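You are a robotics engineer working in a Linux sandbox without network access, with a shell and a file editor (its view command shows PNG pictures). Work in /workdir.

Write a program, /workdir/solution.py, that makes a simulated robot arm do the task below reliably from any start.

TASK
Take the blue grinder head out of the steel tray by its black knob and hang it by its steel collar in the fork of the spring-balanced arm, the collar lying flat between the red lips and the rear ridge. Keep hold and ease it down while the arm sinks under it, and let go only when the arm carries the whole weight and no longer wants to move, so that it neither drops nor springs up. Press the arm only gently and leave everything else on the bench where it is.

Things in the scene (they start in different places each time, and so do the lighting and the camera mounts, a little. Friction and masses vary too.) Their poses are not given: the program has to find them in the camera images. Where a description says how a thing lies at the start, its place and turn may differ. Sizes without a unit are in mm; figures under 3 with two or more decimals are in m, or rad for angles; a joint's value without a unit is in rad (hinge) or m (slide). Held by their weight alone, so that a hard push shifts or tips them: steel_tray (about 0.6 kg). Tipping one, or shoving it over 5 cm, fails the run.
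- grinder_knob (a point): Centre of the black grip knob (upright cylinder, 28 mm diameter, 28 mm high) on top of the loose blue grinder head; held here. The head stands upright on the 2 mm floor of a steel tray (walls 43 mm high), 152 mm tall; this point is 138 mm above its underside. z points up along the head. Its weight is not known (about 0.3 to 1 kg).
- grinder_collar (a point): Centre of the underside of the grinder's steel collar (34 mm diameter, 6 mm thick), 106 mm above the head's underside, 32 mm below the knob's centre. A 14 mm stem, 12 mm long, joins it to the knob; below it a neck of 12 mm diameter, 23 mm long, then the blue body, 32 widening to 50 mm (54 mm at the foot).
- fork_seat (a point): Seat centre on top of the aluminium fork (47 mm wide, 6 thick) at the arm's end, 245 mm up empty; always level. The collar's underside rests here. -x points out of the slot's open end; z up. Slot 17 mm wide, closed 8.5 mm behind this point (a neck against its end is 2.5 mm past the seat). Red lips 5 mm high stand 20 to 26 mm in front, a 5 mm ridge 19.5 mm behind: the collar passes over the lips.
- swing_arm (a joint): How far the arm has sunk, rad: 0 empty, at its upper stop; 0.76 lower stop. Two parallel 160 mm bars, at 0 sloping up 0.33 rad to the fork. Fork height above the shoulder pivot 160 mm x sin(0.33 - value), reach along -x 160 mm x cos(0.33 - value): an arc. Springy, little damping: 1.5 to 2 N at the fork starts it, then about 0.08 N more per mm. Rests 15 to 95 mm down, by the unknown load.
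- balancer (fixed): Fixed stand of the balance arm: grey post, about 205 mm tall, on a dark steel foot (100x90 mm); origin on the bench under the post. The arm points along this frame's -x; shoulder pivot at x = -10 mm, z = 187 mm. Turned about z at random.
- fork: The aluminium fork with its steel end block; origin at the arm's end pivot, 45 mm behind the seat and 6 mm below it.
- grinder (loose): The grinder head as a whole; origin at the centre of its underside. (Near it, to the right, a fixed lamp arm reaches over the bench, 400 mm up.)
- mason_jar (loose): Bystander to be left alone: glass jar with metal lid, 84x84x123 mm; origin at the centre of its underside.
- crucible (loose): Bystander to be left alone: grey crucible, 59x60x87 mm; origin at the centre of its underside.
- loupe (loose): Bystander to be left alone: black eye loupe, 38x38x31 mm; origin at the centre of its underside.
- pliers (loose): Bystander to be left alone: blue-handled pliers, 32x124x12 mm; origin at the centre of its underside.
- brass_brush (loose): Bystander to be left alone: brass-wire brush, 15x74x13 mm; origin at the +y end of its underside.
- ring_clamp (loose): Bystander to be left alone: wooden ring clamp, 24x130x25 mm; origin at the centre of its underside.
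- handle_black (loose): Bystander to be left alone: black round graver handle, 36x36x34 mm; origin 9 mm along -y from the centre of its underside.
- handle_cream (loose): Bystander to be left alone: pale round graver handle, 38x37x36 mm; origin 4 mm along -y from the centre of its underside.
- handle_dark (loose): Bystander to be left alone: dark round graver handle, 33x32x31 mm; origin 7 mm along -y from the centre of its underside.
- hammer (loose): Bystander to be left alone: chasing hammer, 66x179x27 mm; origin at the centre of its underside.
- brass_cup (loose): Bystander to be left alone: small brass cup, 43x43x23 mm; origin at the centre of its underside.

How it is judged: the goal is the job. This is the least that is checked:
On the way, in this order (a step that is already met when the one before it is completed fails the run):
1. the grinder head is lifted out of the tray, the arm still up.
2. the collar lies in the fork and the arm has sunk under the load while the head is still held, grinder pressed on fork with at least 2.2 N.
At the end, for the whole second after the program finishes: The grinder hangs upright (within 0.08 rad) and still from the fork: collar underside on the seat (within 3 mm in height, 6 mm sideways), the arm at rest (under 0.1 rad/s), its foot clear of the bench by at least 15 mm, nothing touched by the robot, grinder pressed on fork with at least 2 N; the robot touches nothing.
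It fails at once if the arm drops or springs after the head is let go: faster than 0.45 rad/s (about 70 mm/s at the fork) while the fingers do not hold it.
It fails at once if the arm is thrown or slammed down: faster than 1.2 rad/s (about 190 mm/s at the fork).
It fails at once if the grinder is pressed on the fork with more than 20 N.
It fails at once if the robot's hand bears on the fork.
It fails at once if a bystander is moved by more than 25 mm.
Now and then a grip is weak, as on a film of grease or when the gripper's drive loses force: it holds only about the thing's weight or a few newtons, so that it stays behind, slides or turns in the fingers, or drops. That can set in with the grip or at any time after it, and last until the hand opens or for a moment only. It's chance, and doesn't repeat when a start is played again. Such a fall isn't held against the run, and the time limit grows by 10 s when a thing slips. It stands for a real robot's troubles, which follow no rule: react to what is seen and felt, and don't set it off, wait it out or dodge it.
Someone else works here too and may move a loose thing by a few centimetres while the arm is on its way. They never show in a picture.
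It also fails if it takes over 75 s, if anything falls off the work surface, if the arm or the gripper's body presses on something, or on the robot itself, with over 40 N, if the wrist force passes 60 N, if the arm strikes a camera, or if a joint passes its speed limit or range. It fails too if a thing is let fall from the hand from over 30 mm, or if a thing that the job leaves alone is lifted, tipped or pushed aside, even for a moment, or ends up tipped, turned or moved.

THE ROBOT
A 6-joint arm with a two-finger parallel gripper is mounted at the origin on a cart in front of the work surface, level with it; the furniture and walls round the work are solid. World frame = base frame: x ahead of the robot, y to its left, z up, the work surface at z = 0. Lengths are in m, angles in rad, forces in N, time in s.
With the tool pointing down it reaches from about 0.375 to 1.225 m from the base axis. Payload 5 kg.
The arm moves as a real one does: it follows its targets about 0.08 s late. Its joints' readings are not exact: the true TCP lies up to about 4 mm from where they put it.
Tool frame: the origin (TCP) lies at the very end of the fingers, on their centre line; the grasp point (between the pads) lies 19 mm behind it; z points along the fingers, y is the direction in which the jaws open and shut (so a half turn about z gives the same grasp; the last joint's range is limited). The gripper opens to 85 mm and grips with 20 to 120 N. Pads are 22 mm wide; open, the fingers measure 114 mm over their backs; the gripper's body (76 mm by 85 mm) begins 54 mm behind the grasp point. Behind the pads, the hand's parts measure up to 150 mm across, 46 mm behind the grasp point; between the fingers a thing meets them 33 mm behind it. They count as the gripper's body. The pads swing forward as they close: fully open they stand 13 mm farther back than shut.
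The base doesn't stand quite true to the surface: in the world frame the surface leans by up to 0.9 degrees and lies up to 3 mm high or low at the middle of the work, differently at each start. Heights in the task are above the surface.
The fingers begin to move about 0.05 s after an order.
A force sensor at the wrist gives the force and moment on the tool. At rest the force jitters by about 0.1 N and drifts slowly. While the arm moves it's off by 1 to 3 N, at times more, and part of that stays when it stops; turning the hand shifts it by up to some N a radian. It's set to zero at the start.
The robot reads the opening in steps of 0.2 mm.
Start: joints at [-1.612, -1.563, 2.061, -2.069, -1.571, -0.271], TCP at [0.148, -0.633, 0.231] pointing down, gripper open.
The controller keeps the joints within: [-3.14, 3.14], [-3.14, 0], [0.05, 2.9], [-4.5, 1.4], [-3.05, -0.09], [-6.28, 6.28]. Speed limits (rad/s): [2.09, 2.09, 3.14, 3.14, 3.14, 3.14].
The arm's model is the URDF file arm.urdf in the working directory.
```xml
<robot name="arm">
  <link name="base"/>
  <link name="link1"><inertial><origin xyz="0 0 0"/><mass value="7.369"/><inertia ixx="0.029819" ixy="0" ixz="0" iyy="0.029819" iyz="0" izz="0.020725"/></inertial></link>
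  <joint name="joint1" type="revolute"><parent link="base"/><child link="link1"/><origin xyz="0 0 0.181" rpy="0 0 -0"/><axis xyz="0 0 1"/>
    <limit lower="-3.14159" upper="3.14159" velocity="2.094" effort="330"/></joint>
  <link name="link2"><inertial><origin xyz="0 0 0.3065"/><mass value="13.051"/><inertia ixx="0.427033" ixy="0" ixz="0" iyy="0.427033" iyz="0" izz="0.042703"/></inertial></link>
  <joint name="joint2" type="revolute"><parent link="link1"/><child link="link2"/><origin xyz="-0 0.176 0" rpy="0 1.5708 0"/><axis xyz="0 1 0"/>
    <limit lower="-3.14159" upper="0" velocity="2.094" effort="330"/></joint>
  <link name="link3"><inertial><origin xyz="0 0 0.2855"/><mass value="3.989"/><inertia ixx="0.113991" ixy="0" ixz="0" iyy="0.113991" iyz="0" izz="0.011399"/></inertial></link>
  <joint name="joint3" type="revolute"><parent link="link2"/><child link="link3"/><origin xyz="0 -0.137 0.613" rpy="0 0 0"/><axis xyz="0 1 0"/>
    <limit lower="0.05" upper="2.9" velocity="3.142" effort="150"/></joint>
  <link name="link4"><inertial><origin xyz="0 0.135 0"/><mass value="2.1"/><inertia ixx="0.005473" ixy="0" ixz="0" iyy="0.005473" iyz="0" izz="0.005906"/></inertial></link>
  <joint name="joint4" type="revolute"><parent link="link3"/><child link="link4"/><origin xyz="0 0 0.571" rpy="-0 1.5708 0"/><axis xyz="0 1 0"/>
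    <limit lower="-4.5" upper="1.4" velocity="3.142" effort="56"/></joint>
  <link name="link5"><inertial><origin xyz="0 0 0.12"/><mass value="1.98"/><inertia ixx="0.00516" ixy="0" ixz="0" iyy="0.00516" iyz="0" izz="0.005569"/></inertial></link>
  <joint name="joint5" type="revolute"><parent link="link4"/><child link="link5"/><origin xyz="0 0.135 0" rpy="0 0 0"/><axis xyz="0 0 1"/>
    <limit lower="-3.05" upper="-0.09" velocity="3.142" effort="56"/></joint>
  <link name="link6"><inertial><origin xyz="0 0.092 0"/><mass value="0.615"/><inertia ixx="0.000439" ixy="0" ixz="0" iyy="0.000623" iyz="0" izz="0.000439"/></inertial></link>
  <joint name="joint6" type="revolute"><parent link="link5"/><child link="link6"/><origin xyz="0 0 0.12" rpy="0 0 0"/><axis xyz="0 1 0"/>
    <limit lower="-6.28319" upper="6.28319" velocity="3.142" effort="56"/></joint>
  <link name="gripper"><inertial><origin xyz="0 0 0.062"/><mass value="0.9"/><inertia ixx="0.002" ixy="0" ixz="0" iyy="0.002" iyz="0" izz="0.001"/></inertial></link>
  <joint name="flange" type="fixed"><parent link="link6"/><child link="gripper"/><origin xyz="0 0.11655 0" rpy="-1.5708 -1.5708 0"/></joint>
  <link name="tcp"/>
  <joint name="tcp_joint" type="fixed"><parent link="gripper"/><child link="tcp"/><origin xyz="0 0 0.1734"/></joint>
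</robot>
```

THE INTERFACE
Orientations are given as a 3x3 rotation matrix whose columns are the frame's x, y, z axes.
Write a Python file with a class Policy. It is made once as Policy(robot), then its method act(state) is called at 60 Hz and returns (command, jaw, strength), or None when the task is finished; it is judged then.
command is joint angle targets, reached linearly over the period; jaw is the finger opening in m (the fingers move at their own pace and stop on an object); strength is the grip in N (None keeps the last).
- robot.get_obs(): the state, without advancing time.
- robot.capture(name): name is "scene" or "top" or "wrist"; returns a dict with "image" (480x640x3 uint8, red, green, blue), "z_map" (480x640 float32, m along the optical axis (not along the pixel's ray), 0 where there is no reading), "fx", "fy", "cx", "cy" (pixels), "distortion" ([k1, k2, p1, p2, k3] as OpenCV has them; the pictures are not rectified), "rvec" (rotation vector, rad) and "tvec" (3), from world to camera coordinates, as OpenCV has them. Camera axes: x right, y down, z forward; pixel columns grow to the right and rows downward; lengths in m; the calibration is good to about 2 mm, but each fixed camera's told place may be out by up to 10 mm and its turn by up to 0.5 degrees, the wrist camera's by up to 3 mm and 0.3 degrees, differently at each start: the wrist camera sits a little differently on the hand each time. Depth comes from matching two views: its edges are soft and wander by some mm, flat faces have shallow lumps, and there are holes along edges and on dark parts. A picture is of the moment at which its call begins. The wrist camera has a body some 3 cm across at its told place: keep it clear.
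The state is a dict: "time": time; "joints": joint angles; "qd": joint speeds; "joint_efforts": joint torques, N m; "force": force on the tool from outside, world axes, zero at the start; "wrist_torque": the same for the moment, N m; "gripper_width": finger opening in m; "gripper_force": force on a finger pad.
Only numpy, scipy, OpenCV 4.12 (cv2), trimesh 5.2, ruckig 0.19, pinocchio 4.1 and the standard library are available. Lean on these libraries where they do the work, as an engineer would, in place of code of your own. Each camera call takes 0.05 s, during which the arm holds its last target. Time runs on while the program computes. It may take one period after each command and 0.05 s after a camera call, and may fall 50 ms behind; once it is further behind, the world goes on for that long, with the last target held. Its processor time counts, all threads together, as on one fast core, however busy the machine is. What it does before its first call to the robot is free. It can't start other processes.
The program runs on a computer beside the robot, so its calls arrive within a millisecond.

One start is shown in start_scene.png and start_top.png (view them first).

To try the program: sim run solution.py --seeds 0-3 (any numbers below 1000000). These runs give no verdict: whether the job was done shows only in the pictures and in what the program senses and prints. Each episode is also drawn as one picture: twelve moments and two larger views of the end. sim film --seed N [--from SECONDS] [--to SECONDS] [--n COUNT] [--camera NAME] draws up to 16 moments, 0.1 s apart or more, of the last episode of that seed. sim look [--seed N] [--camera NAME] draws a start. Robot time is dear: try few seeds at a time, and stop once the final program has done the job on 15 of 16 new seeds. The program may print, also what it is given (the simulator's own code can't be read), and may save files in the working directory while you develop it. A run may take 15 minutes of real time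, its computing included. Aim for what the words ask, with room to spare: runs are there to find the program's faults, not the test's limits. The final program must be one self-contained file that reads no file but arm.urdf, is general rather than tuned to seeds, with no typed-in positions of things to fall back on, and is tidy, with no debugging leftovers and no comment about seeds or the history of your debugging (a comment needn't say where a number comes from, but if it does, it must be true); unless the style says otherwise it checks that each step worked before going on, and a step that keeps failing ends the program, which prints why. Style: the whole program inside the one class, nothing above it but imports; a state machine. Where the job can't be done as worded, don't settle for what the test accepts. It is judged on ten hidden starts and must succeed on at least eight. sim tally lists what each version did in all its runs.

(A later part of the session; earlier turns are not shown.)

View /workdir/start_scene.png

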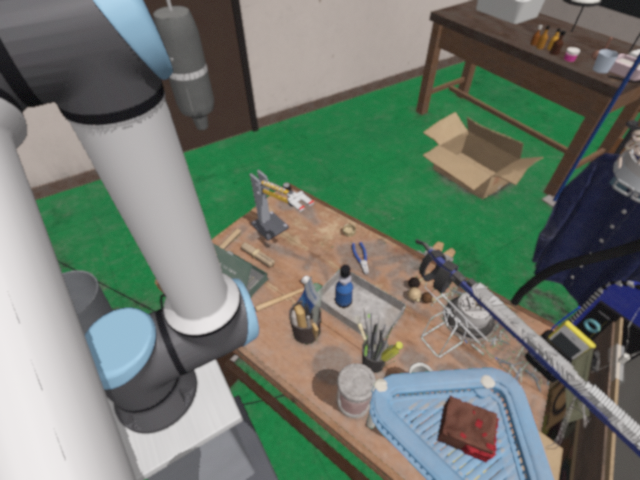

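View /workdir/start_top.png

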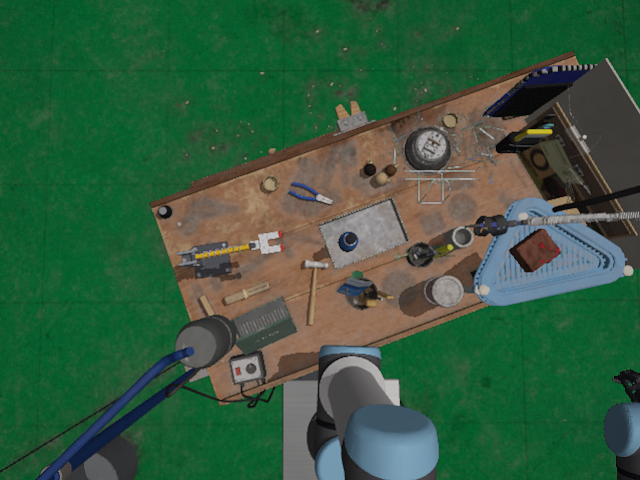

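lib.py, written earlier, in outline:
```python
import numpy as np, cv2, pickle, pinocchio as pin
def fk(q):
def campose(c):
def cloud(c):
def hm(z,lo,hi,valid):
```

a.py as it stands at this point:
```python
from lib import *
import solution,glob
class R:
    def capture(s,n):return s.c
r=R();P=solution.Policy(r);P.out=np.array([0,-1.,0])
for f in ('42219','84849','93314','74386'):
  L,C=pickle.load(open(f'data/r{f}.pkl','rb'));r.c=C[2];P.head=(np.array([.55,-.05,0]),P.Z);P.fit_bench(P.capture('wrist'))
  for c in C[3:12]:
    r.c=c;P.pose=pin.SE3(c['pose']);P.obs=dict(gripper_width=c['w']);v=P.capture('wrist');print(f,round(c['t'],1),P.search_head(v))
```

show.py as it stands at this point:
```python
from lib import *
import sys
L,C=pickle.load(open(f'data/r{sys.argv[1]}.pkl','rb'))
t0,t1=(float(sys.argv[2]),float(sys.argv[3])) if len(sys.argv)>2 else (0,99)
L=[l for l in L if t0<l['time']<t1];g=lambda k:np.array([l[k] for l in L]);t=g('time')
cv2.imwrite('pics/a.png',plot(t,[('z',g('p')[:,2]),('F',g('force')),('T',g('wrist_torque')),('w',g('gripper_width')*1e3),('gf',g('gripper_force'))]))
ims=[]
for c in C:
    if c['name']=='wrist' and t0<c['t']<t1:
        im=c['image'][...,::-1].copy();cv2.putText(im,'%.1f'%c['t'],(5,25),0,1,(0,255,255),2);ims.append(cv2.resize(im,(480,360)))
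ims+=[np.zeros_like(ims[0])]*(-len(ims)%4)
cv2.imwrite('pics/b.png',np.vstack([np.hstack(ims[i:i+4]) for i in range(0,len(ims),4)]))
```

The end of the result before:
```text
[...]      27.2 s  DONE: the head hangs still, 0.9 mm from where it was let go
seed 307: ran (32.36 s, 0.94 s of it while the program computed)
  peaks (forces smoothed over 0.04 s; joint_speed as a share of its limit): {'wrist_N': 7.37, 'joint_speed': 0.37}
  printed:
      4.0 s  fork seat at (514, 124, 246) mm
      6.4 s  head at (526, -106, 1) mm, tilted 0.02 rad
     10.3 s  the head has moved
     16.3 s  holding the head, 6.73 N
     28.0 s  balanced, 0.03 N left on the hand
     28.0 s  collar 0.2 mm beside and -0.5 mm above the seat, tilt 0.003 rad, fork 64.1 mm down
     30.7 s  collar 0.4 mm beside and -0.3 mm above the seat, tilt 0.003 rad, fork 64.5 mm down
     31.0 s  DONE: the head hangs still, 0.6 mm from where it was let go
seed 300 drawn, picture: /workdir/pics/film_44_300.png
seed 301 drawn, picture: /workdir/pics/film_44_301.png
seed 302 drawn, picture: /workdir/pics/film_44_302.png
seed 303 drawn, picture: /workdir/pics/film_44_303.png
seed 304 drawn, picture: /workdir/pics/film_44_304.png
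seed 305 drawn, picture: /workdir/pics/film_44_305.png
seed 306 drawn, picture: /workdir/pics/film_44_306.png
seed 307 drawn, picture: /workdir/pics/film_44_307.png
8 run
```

```bash
cd /workdir; sim film --seed 307 --from 6 --to 13.5 --n 16 --camera wrist
```

View /workdir/pics/film_44_302.png

```text
picture: /workdir/pics/part_0_307.png
```

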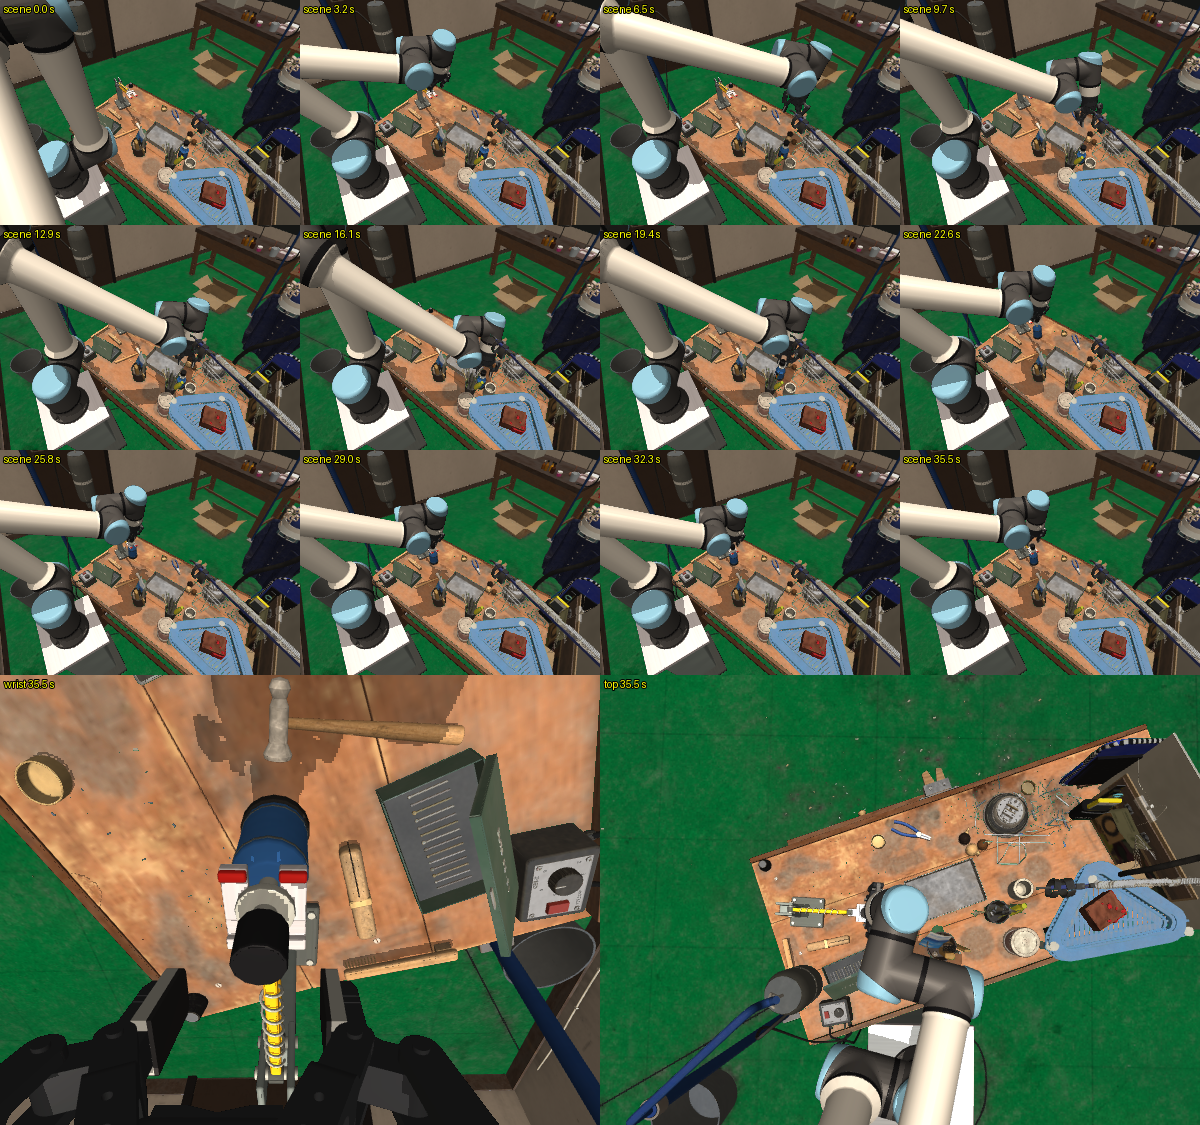

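View /workdir/pics/part_0_307.png

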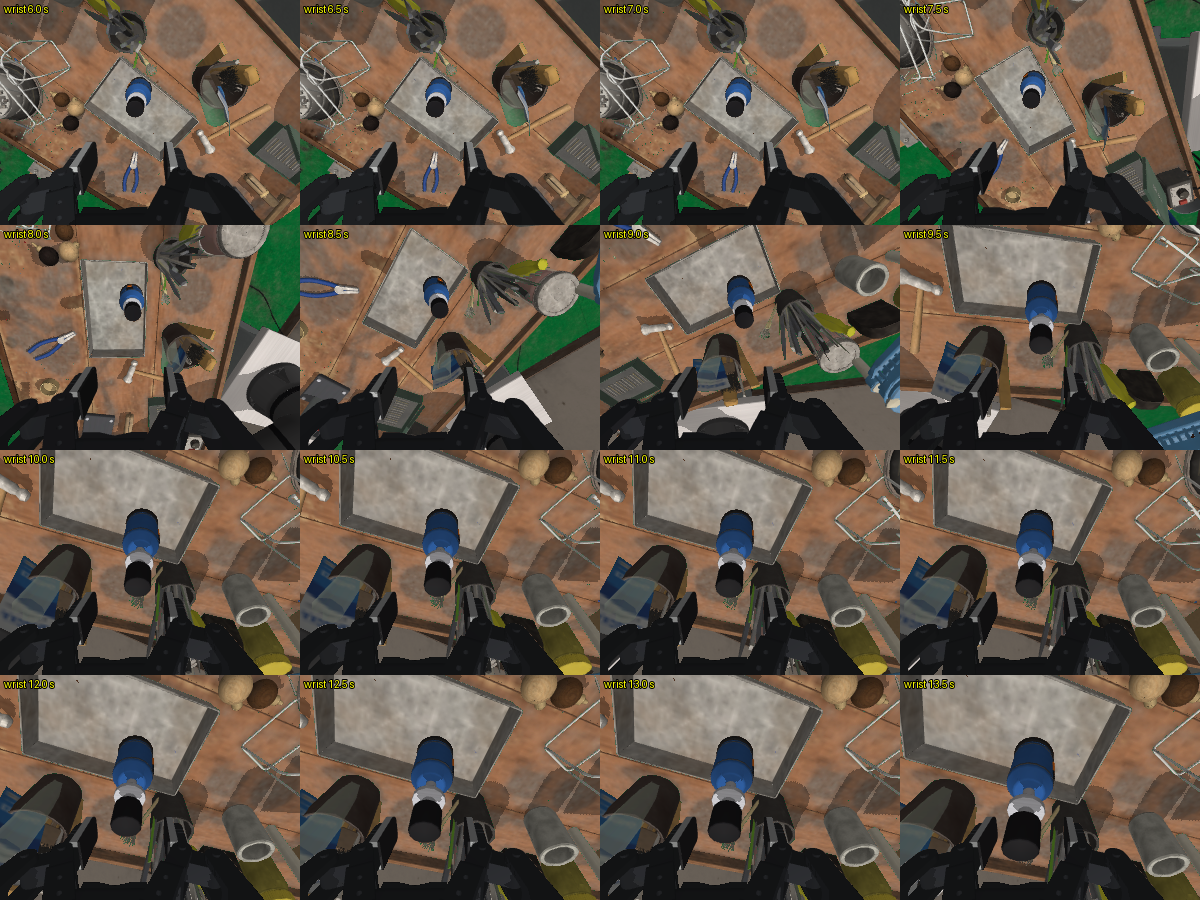

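```bash
cd /workdir; sim run solution.py --seeds 308-315; sim tally solution.py
```

```text
seed 308: ran (29.67 s, 0.28 s of it while the program computed)
  peaks (forces smoothed over 0.04 s; joint_speed as a share of its limit): {'wrist_N': 6.11, 'joint_speed': 0.38}
  printed:
      4.0 s  fork seat at (548, 164, 244) mm
      6.9 s  head at (532, -114, 2) mm, tilted 0.01 rad
     14.1 s  holding the head, 3.94 N
     25.4 s  balanced, -0.00 N left on the hand
     25.4 s  collar 0.2 mm beside and -0.2 mm above the seat, tilt 0.002 rad, fork 27.9 mm down
     28.0 s  collar 0.1 mm beside and -0.1 mm above the seat, tilt 0.007 rad, fork 28.1 mm down
     28.3 s  DONE: the head hangs still, 0.2 mm from where it was let go
seed 309: ran (29.79 s, 0.57 s of it while the program computed)
  peaks (forces smoothed over 0.04 s; joint_speed as a share of its limit): {'wrist_N': 5.74, 'joint_speed': 0.35}
  printed:
      4.0 s  fork seat at (494, 169, 245) mm
      7.0 s  head at (565, -80, 1) mm, tilted 0.01 rad
     13.7 s  holding the head, 4.84 N
     25.5 s  balanced, 0.01 N left on the hand
     25.5 s  collar 0.5 mm beside and -0.1 mm above the seat, tilt 0.003 rad, fork 40.3 mm down
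     28.1 s  collar 0.3 mm beside and -0.1 mm above the seat, tilt 0.002 rad, fork 40.1 mm down
     28.4 s  DONE: the head hangs still, 0.2 mm from where it was let go
seed 310: ran (28.78 s, 0.58 s of it while the program computed)
  peaks (forces smoothed over 0.04 s; joint_speed as a share of its limit): {'wrist_N': 5.53, 'joint_speed': 0.4}
  printed:
      3.9 s  fork seat at (669, 57, 244) mm
      6.2 s  head at (524, -89, 3) mm, tilted 0.01 rad
     12.8 s  holding the head, 4.71 N
     24.5 s  balanced, 0.01 N left on the hand
     24.5 s  collar 0.3 mm beside and -0.6 mm above the seat, tilt 0.004 rad, fork 38.4 mm down
     27.1 s  collar 0.1 mm beside and -0.2 mm above the seat, tilt 0.001 rad, fork 38.6 mm down
     27.4 s  DONE: the head hangs still, 0.4 mm from where it was let go
seed 311: ran (38.48 s, 0.68 s of it while the program computed)
  peaks (forces smoothed over 0.04 s; joint_speed as a share of its limit): {'wrist_N': 4.87, 'joint_speed': 0.39}
  printed:
      3.8 s  fork seat at (601, 41, 245) mm
      5.8 s  head at (529, -28, 2) mm, tilted 0.00 rad
     11.9 s  the grip is giving way
     12.4 s  the head did not come up cleanly
     16.4 s  head at (530, -28, 1) mm, tilted 0.00 rad
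     23.7 s  holding the head, 3.45 N
     34.2 s  balanced, 0.03 N left on the hand
     34.2 s  collar 0.1 mm beside and -0.2 mm above the seat, tilt 0.000 rad, fork 21.0 mm down
     36.8 s  collar 0.3 mm beside and -0.1 mm above the seat, tilt 0.003 rad, fork 21.7 mm down
     37.1 s  DONE: the head hangs still, 0.8 mm from where it was let go
seed 312: ran (32.15 s, 0.53 s of it while the program computed)
  peaks (forces smoothed over 0.04 s; joint_speed as a share of its limit): {'wrist_N': 9.97, 'joint_speed': 0.41}
  printed:
      4.0 s  fork seat at (579, 151, 244) mm
      6.5 s  head at (563, -90, 4) mm, tilted 0.01 rad
     13.3 s  holding the head, 8.95 N
     27.8 s  balanced, -0.00 N left on the hand
     27.8 s  collar 0.5 mm beside and -0.4 mm above the seat, tilt 0.001 rad, fork 89.5 mm down
     30.5 s  collar 0.5 mm beside and -0.2 mm above the seat, tilt 0.005 rad, fork 89.3 mm down
     30.8 s  DONE: the head hangs still, 0.4 mm from where it was let go
seed 313: ran (29.13 s, 0.42 s of it while the program computed)
  peaks (forces smoothed over 0.04 s; joint_speed as a share of its limit): {'wrist_N': 5.89, 'joint_speed': 0.41}
  printed:
      4.0 s  fork seat at (581, 143, 244) mm
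      6.5 s  head at (514, -8, 0) mm, tilted 0.01 rad
     14.1 s  holding the head, 3.73 N
     24.8 s  balanced, 0.02 N left on the hand
     24.8 s  collar 0.1 mm beside and -0.2 mm above the seat, tilt 0.001 rad, fork 25.1 mm down
     27.4 s  collar 0.1 mm beside and -0.1 mm above the seat, tilt 0.006 rad, fork 25.7 mm down
     27.8 s  DONE: the head hangs still, 0.6 mm from where it was let go
seed 314: ran (29.7 s, 0.43 s of it while the program computed)
  peaks (forces smoothed over 0.04 s; joint_speed as a share of its limit): {'wrist_N': 7.55, 'joint_speed': 0.39}
  printed:
      4.1 s  fork seat at (599, 173, 246) mm
      6.5 s  head at (523, -93, 2) mm, tilted 0.00 rad
     13.7 s  holding the head, 6.62 N
     25.4 s  balanced, 0.02 N left on the hand
     25.4 s  collar 0.1 mm beside and -0.3 mm above the seat, tilt 0.002 rad, fork 62.8 mm down
     28.0 s  collar 0.3 mm beside and -0.2 mm above the seat, tilt 0.001 rad, fork 63.0 mm down
     28.4 s  DONE: the head hangs still, 0.3 mm from where it was let go
seed 315: ran (30.1 s, 0.32 s of it while the program computed)
  peaks (forces smoothed over 0.04 s; joint_speed as a share of its limit): {'wrist_N': 10.54, 'joint_speed': 0.41}
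  printed:
      4.1 s  fork seat at (616, 167, 248) mm
      6.7 s  head at (578, -42, 4) mm, tilted 0.01 rad
     13.2 s  holding the head, 9.45 N
     25.8 s  balanced, -0.03 N left on the hand
     25.8 s  collar 0.4 mm beside and -0.5 mm above the seat, tilt 0.004 rad, fork 94.3 mm down
     28.4 s  collar 0.6 mm beside and -0.1 mm above the seat, tilt 0.004 rad, fork 94.0 mm down
     28.8 s  DONE: the head hangs still, 0.6 mm from where it was let go
seed 308 drawn, picture: /workdir/pics/film_52_308.png
seed 309 drawn, picture: /workdir/pics/film_52_309.png
seed 310 drawn, picture: /workdir/pics/film_52_310.png
seed 311 drawn, picture: /workdir/pics/film_52_311.png
seed 312 drawn, picture: /workdir/pics/film_52_312.png
seed 313 drawn, picture: /workdir/pics/film_52_313.png
seed 314 drawn, picture: /workdir/pics/film_52_314.png
seed 315 drawn, picture: /workdir/pics/film_52_315.png
8 run
version 1, probe.py: 4 runs, on seeds 0-3; peak wrist force 0 N, highest fall 0 mm, largest shift of a thing to be left alone 0 mm
version 2, probe.py: 2 runs, on seeds 1-2; peak wrist force 4 N, highest fall 0 mm, largest shift of a thing to be left alone 0 mm
version 3, probe.py: 2 runs, on seeds 1-2; peak wrist force 1 N, highest fall 0 mm, largest shift of a thing to be left alone 0 mm
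version 4, dev.py: 6 runs, on seeds 0-1,5,7,16,22; peak wrist force 10 N, highest fall 0 mm, largest shift of a thing to be left alone 0 mm
version 5, tip.py: 3 runs, on seeds 1-2,16; peak wrist force 16 N, highest fall 0 mm, largest shift of a thing to be left alone 8 mm
version 6, tip.py: 2 runs, on seeds 1,16; peak wrist force 8 N, highest fall 0 mm, largest shift of a thing to be left alone 4 mm
version 7, tip.py: 2 runs, on seeds 2,16; peak wrist force 8 N, highest fall 0 mm, largest shift of a thing to be left alone 7 mm
version 8, dev.py: 8 runs, on seeds 100-107; peak wrist force 9 N, highest fall 0 mm, largest shift of a thing to be left alone 0 mm
version 9, dev.py: 4 runs, on seeds 100,106,209-210; peak wrist force 9 N, highest fall 0 mm, largest shift of a thing to be left alone 0 mm
version 10, slip.py: 3 runs, on seeds 0-1,106; peak wrist force 9 N, highest fall 1 mm, largest shift of a thing to be left alone 0 mm
version 11, solution.py as it stands: 16 runs, on seeds 300-315; peak wrist force 10 N, highest fall 0 mm, largest shift of a thing to be left alone 9 mm
```

```bash
cd /workdir; for s in 302 308 311 313; do sim film --seed $s --from 12.5 --to 20 --n 16 --camera wrist; done; sim film --seed 308 --from 0 --to 29 --n 2 --camera top
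```

```text
picture: /workdir/pics/part_1_302.png
picture: /workdir/pics/part_2_308.png
picture: /workdir/pics/part_3_311.png
picture: /workdir/pics/part_4_313.png
picture: /workdir/pics/part_5_308.png
```

View /workdir/pics/part_2_308.png

View /workdir/pics/part_4_313.png

View /workdir/pics/part_5_308.png

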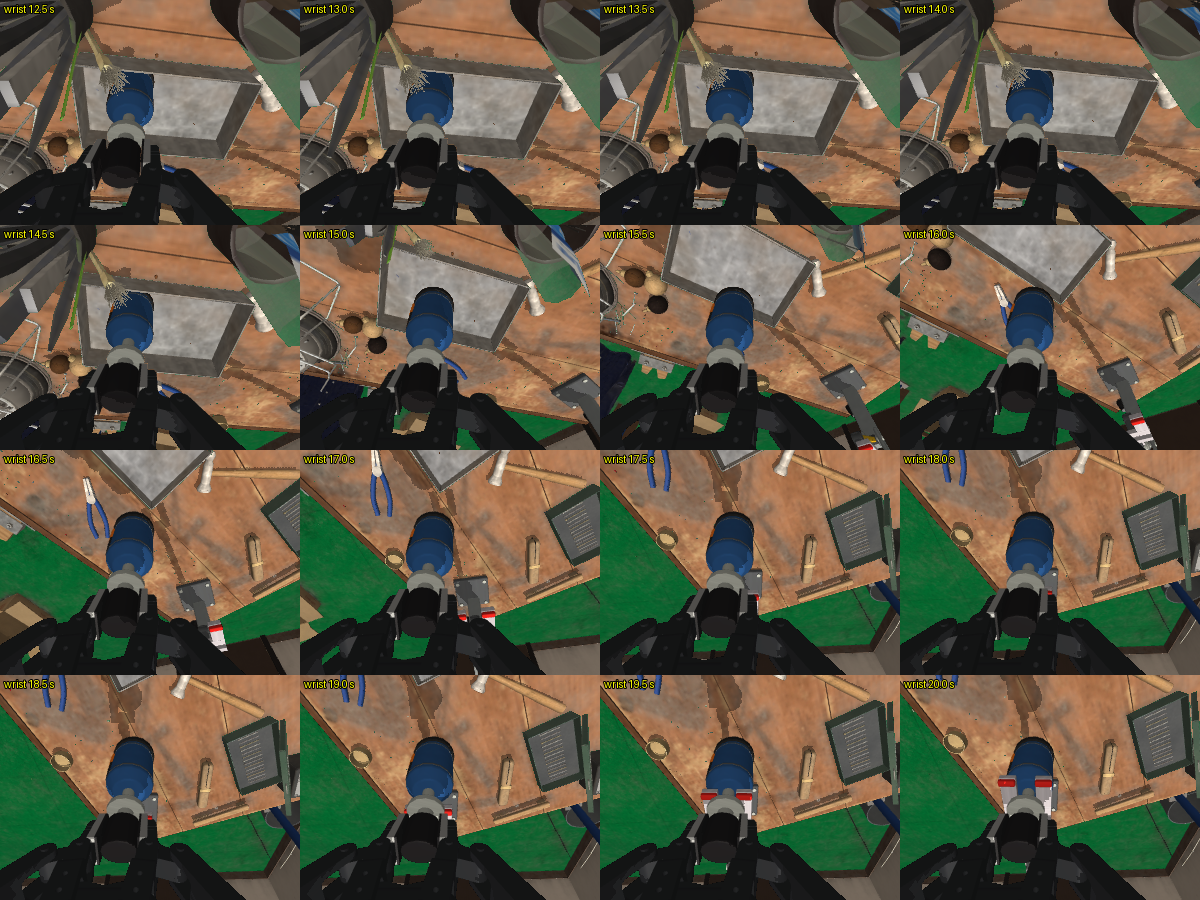

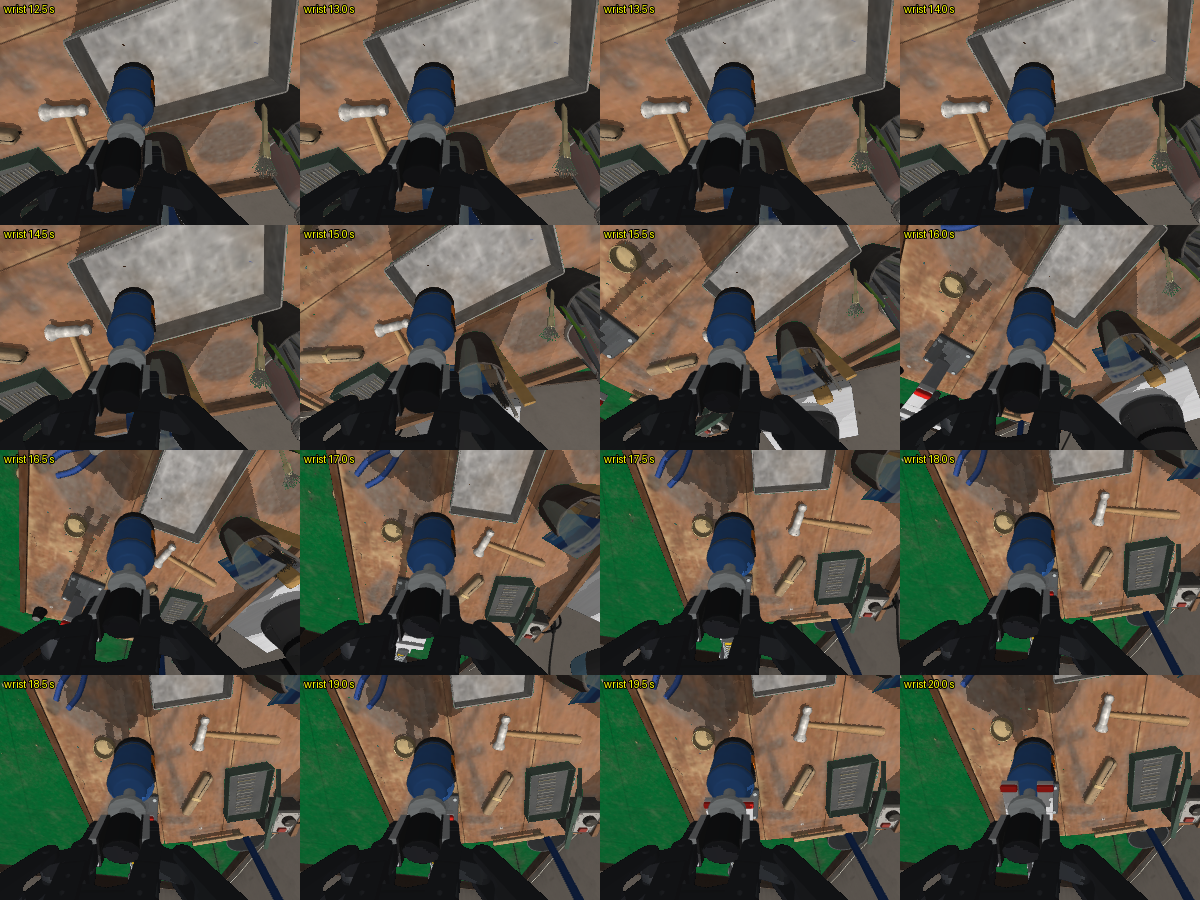

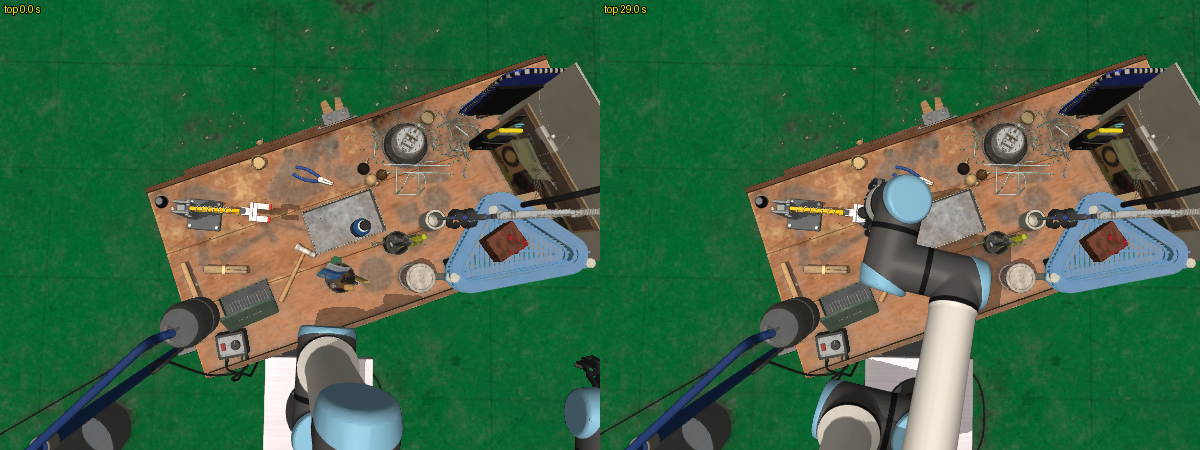

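```bash
cd /workdir; for s in $(seq 300 315); do sim film --seed $s --from 0 --to 27 --n 2 --camera top; done > films.txt; cat > a.py <<'E'
from lib import *
o=[]
for l in open('films.txt'):
    f=l.split()[-1];im=cv2.imread(f);a,b=im[:,:600],im[:,600:1200]
    d=cv2.absdiff(a,b).max(2);v=a.copy()//2;v[d>25]=(0,0,255);v=cv2.resize(v[130:320,230:470],None,fx=1.9,fy=1.9);cv2.putText(v,f[-7:-4],(5,20),0,.7,(255,255,255),2);o.append(v)
cv2.imwrite('pics/a.png',np.vstack([np.hstack(o[i:i+4]) for i in range(0,16,4)]))
E
python3 a.py
```

View /workdir/pics/a.png

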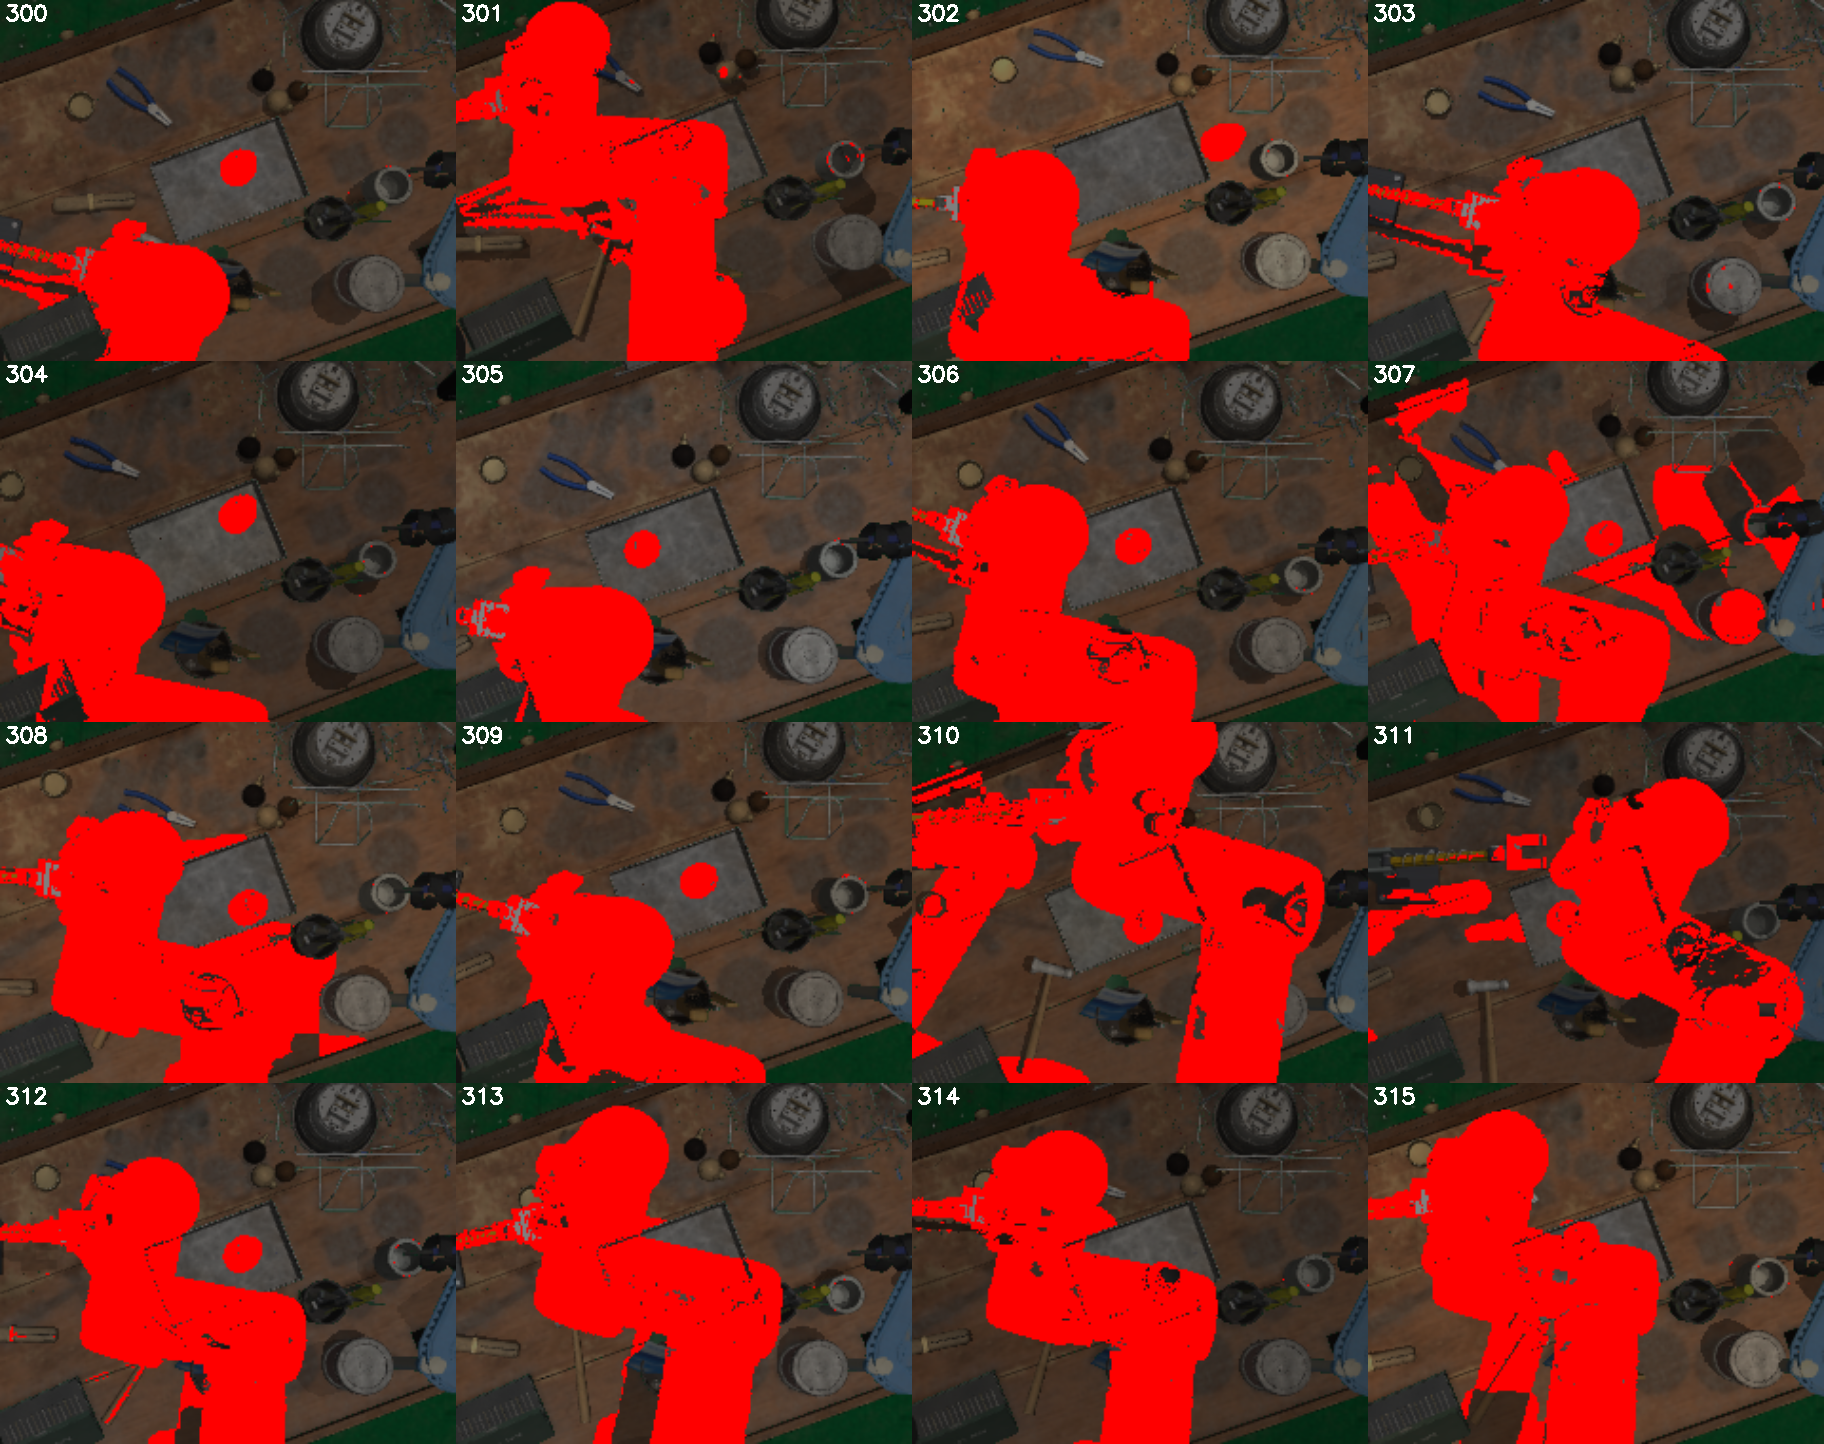

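```bash
cd /workdir; cat > a.py <<'E'
from lib import *
o=[]
for l in open('films.txt'):
    f=l.split()[-1]
    if f[-7:-4] not in('312','313','315','301'):continue
    im=cv2.imread(f);a,b=im[:,:600],im[:,600:1200];d=np.clip(cv2.absdiff(a,b).astype(int)*4,0,255).astype(np.uint8)
    o.append(np.hstack([cv2.resize(x[140:320,170:460],None,fx=2.1,fy=2.1,interpolation=cv2.INTER_CUBIC) for x in (a,b,d)]))
cv2.imwrite('pics/a.png',np.vstack(o))
E
python3 a.py
```

View /workdir/pics/a.png

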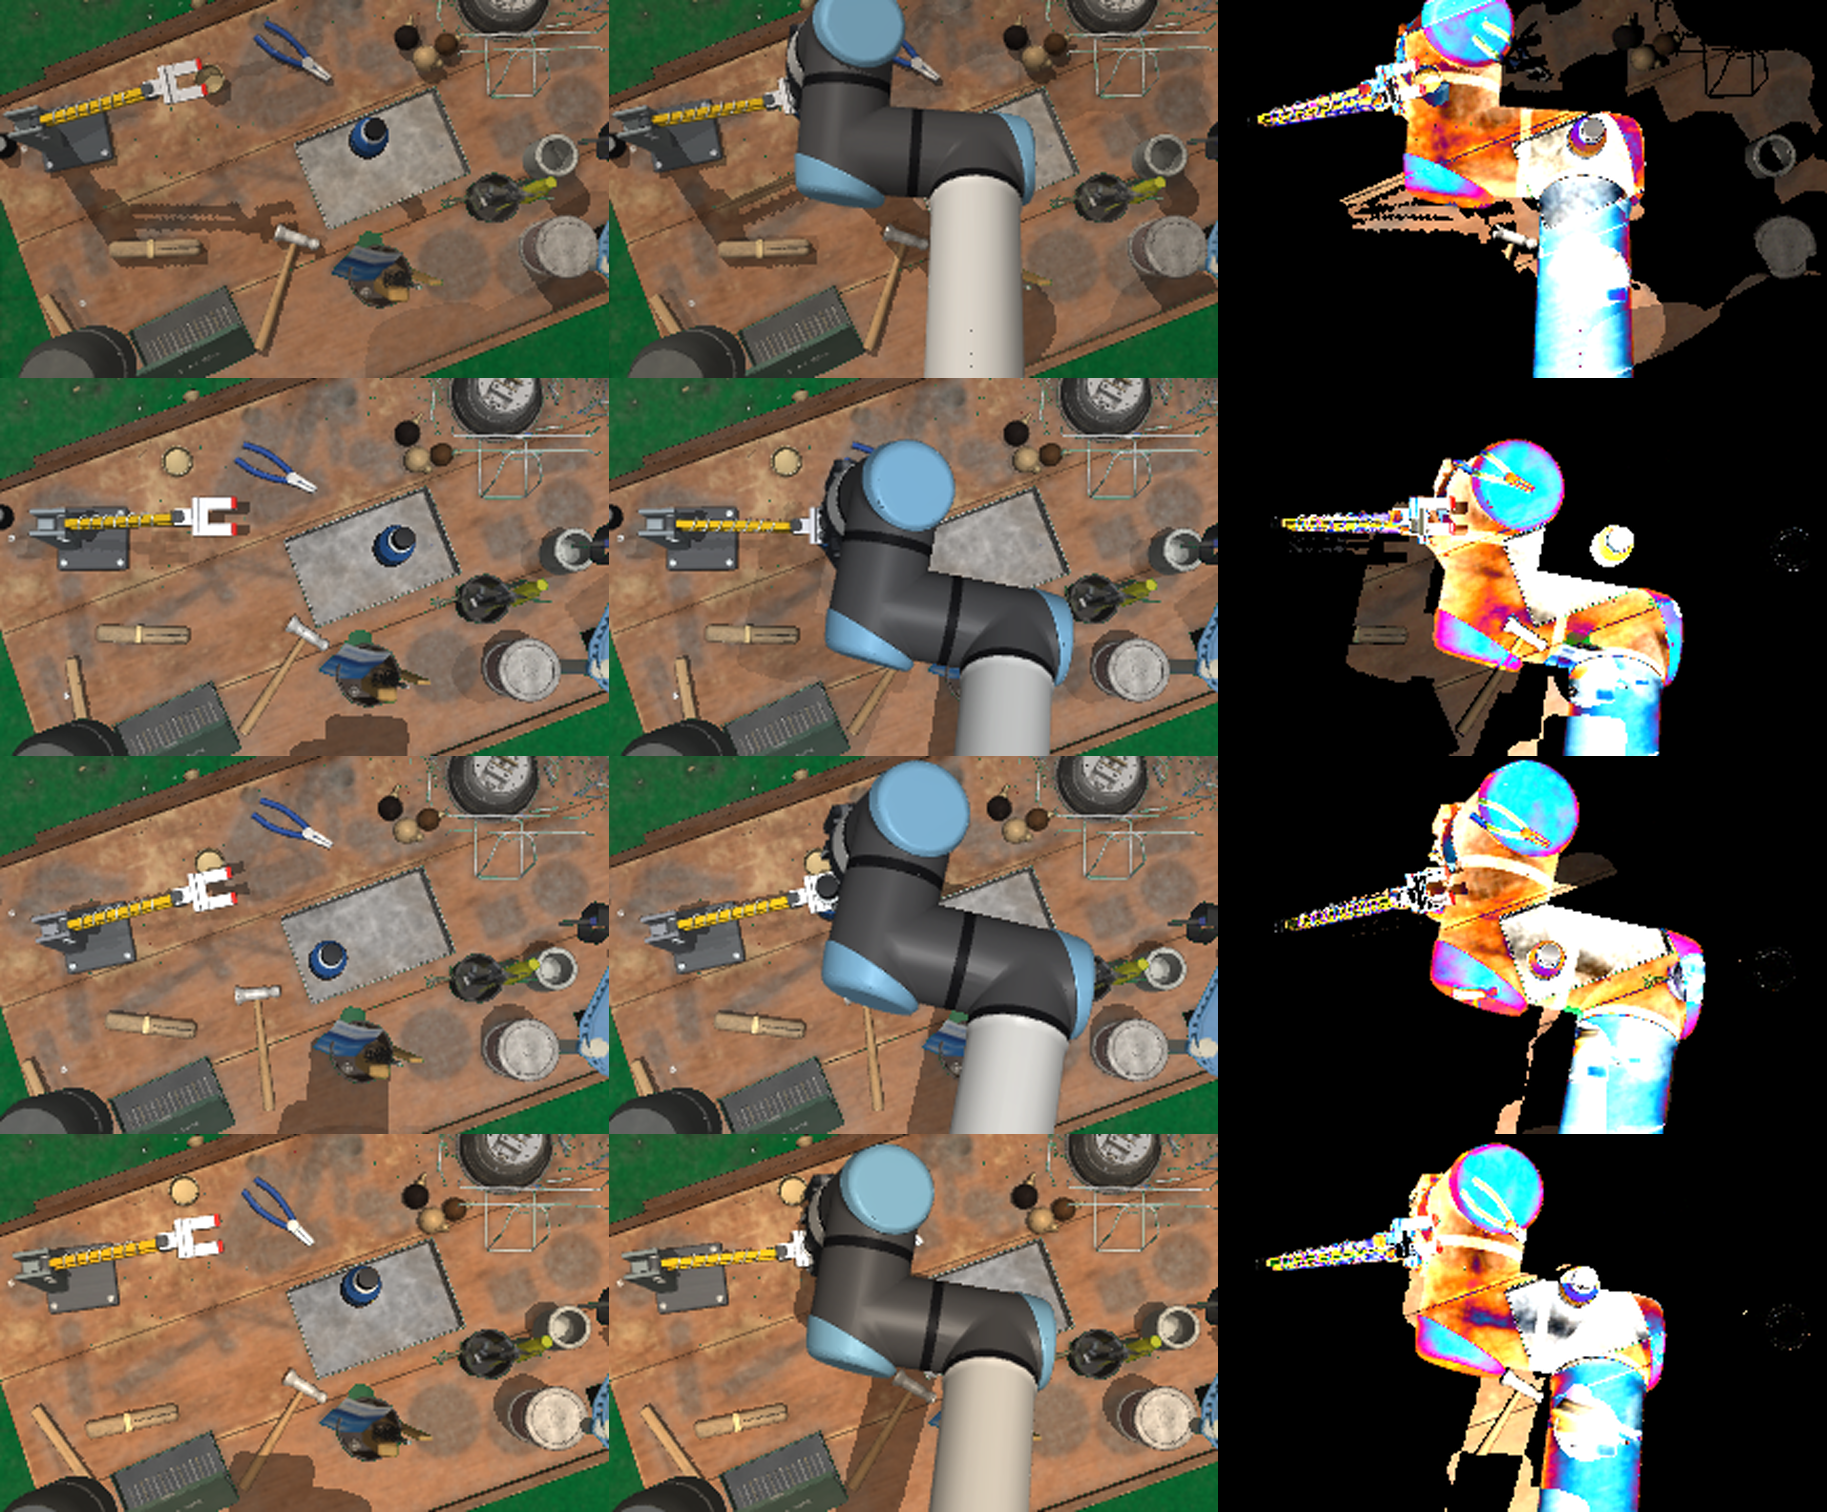

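```bash
cd /workdir; for s in $(seq 300 315); do sim film --seed $s --from 0 --to 27 --n 2 --camera scene; done > films2.txt; cat > a.py <<'E'
from lib import *
o=[];p=[]
for l in open('films2.txt'):
    f=l.split()[-1];im=cv2.imread(f).astype(np.float32)+8;a,b=im[:,:600],im[:,600:1200]
    hp=lambda x:(lambda g:g-cv2.GaussianBlur(g,(0,0),1.5))(np.log(x.sum(2)))
    d=np.uint8(np.clip(abs(hp(a)-hp(b))*900,0,255));v=np.uint8(a*.35);v[...,2]=np.maximum(v[...,2],d);v=cv2.resize(v[160:410,190:480],None,fx=1.6,fy=1.6);cv2.putText(v,f[-7:-4],(5,20),0,.7,(255,255,255),2);o.append(v)
cv2.imwrite('pics/a.png',np.vstack([np.hstack(o[i:i+4]) for i in range(0,16,4)]))
E
python3 a.py
```

View /workdir/pics/a.png

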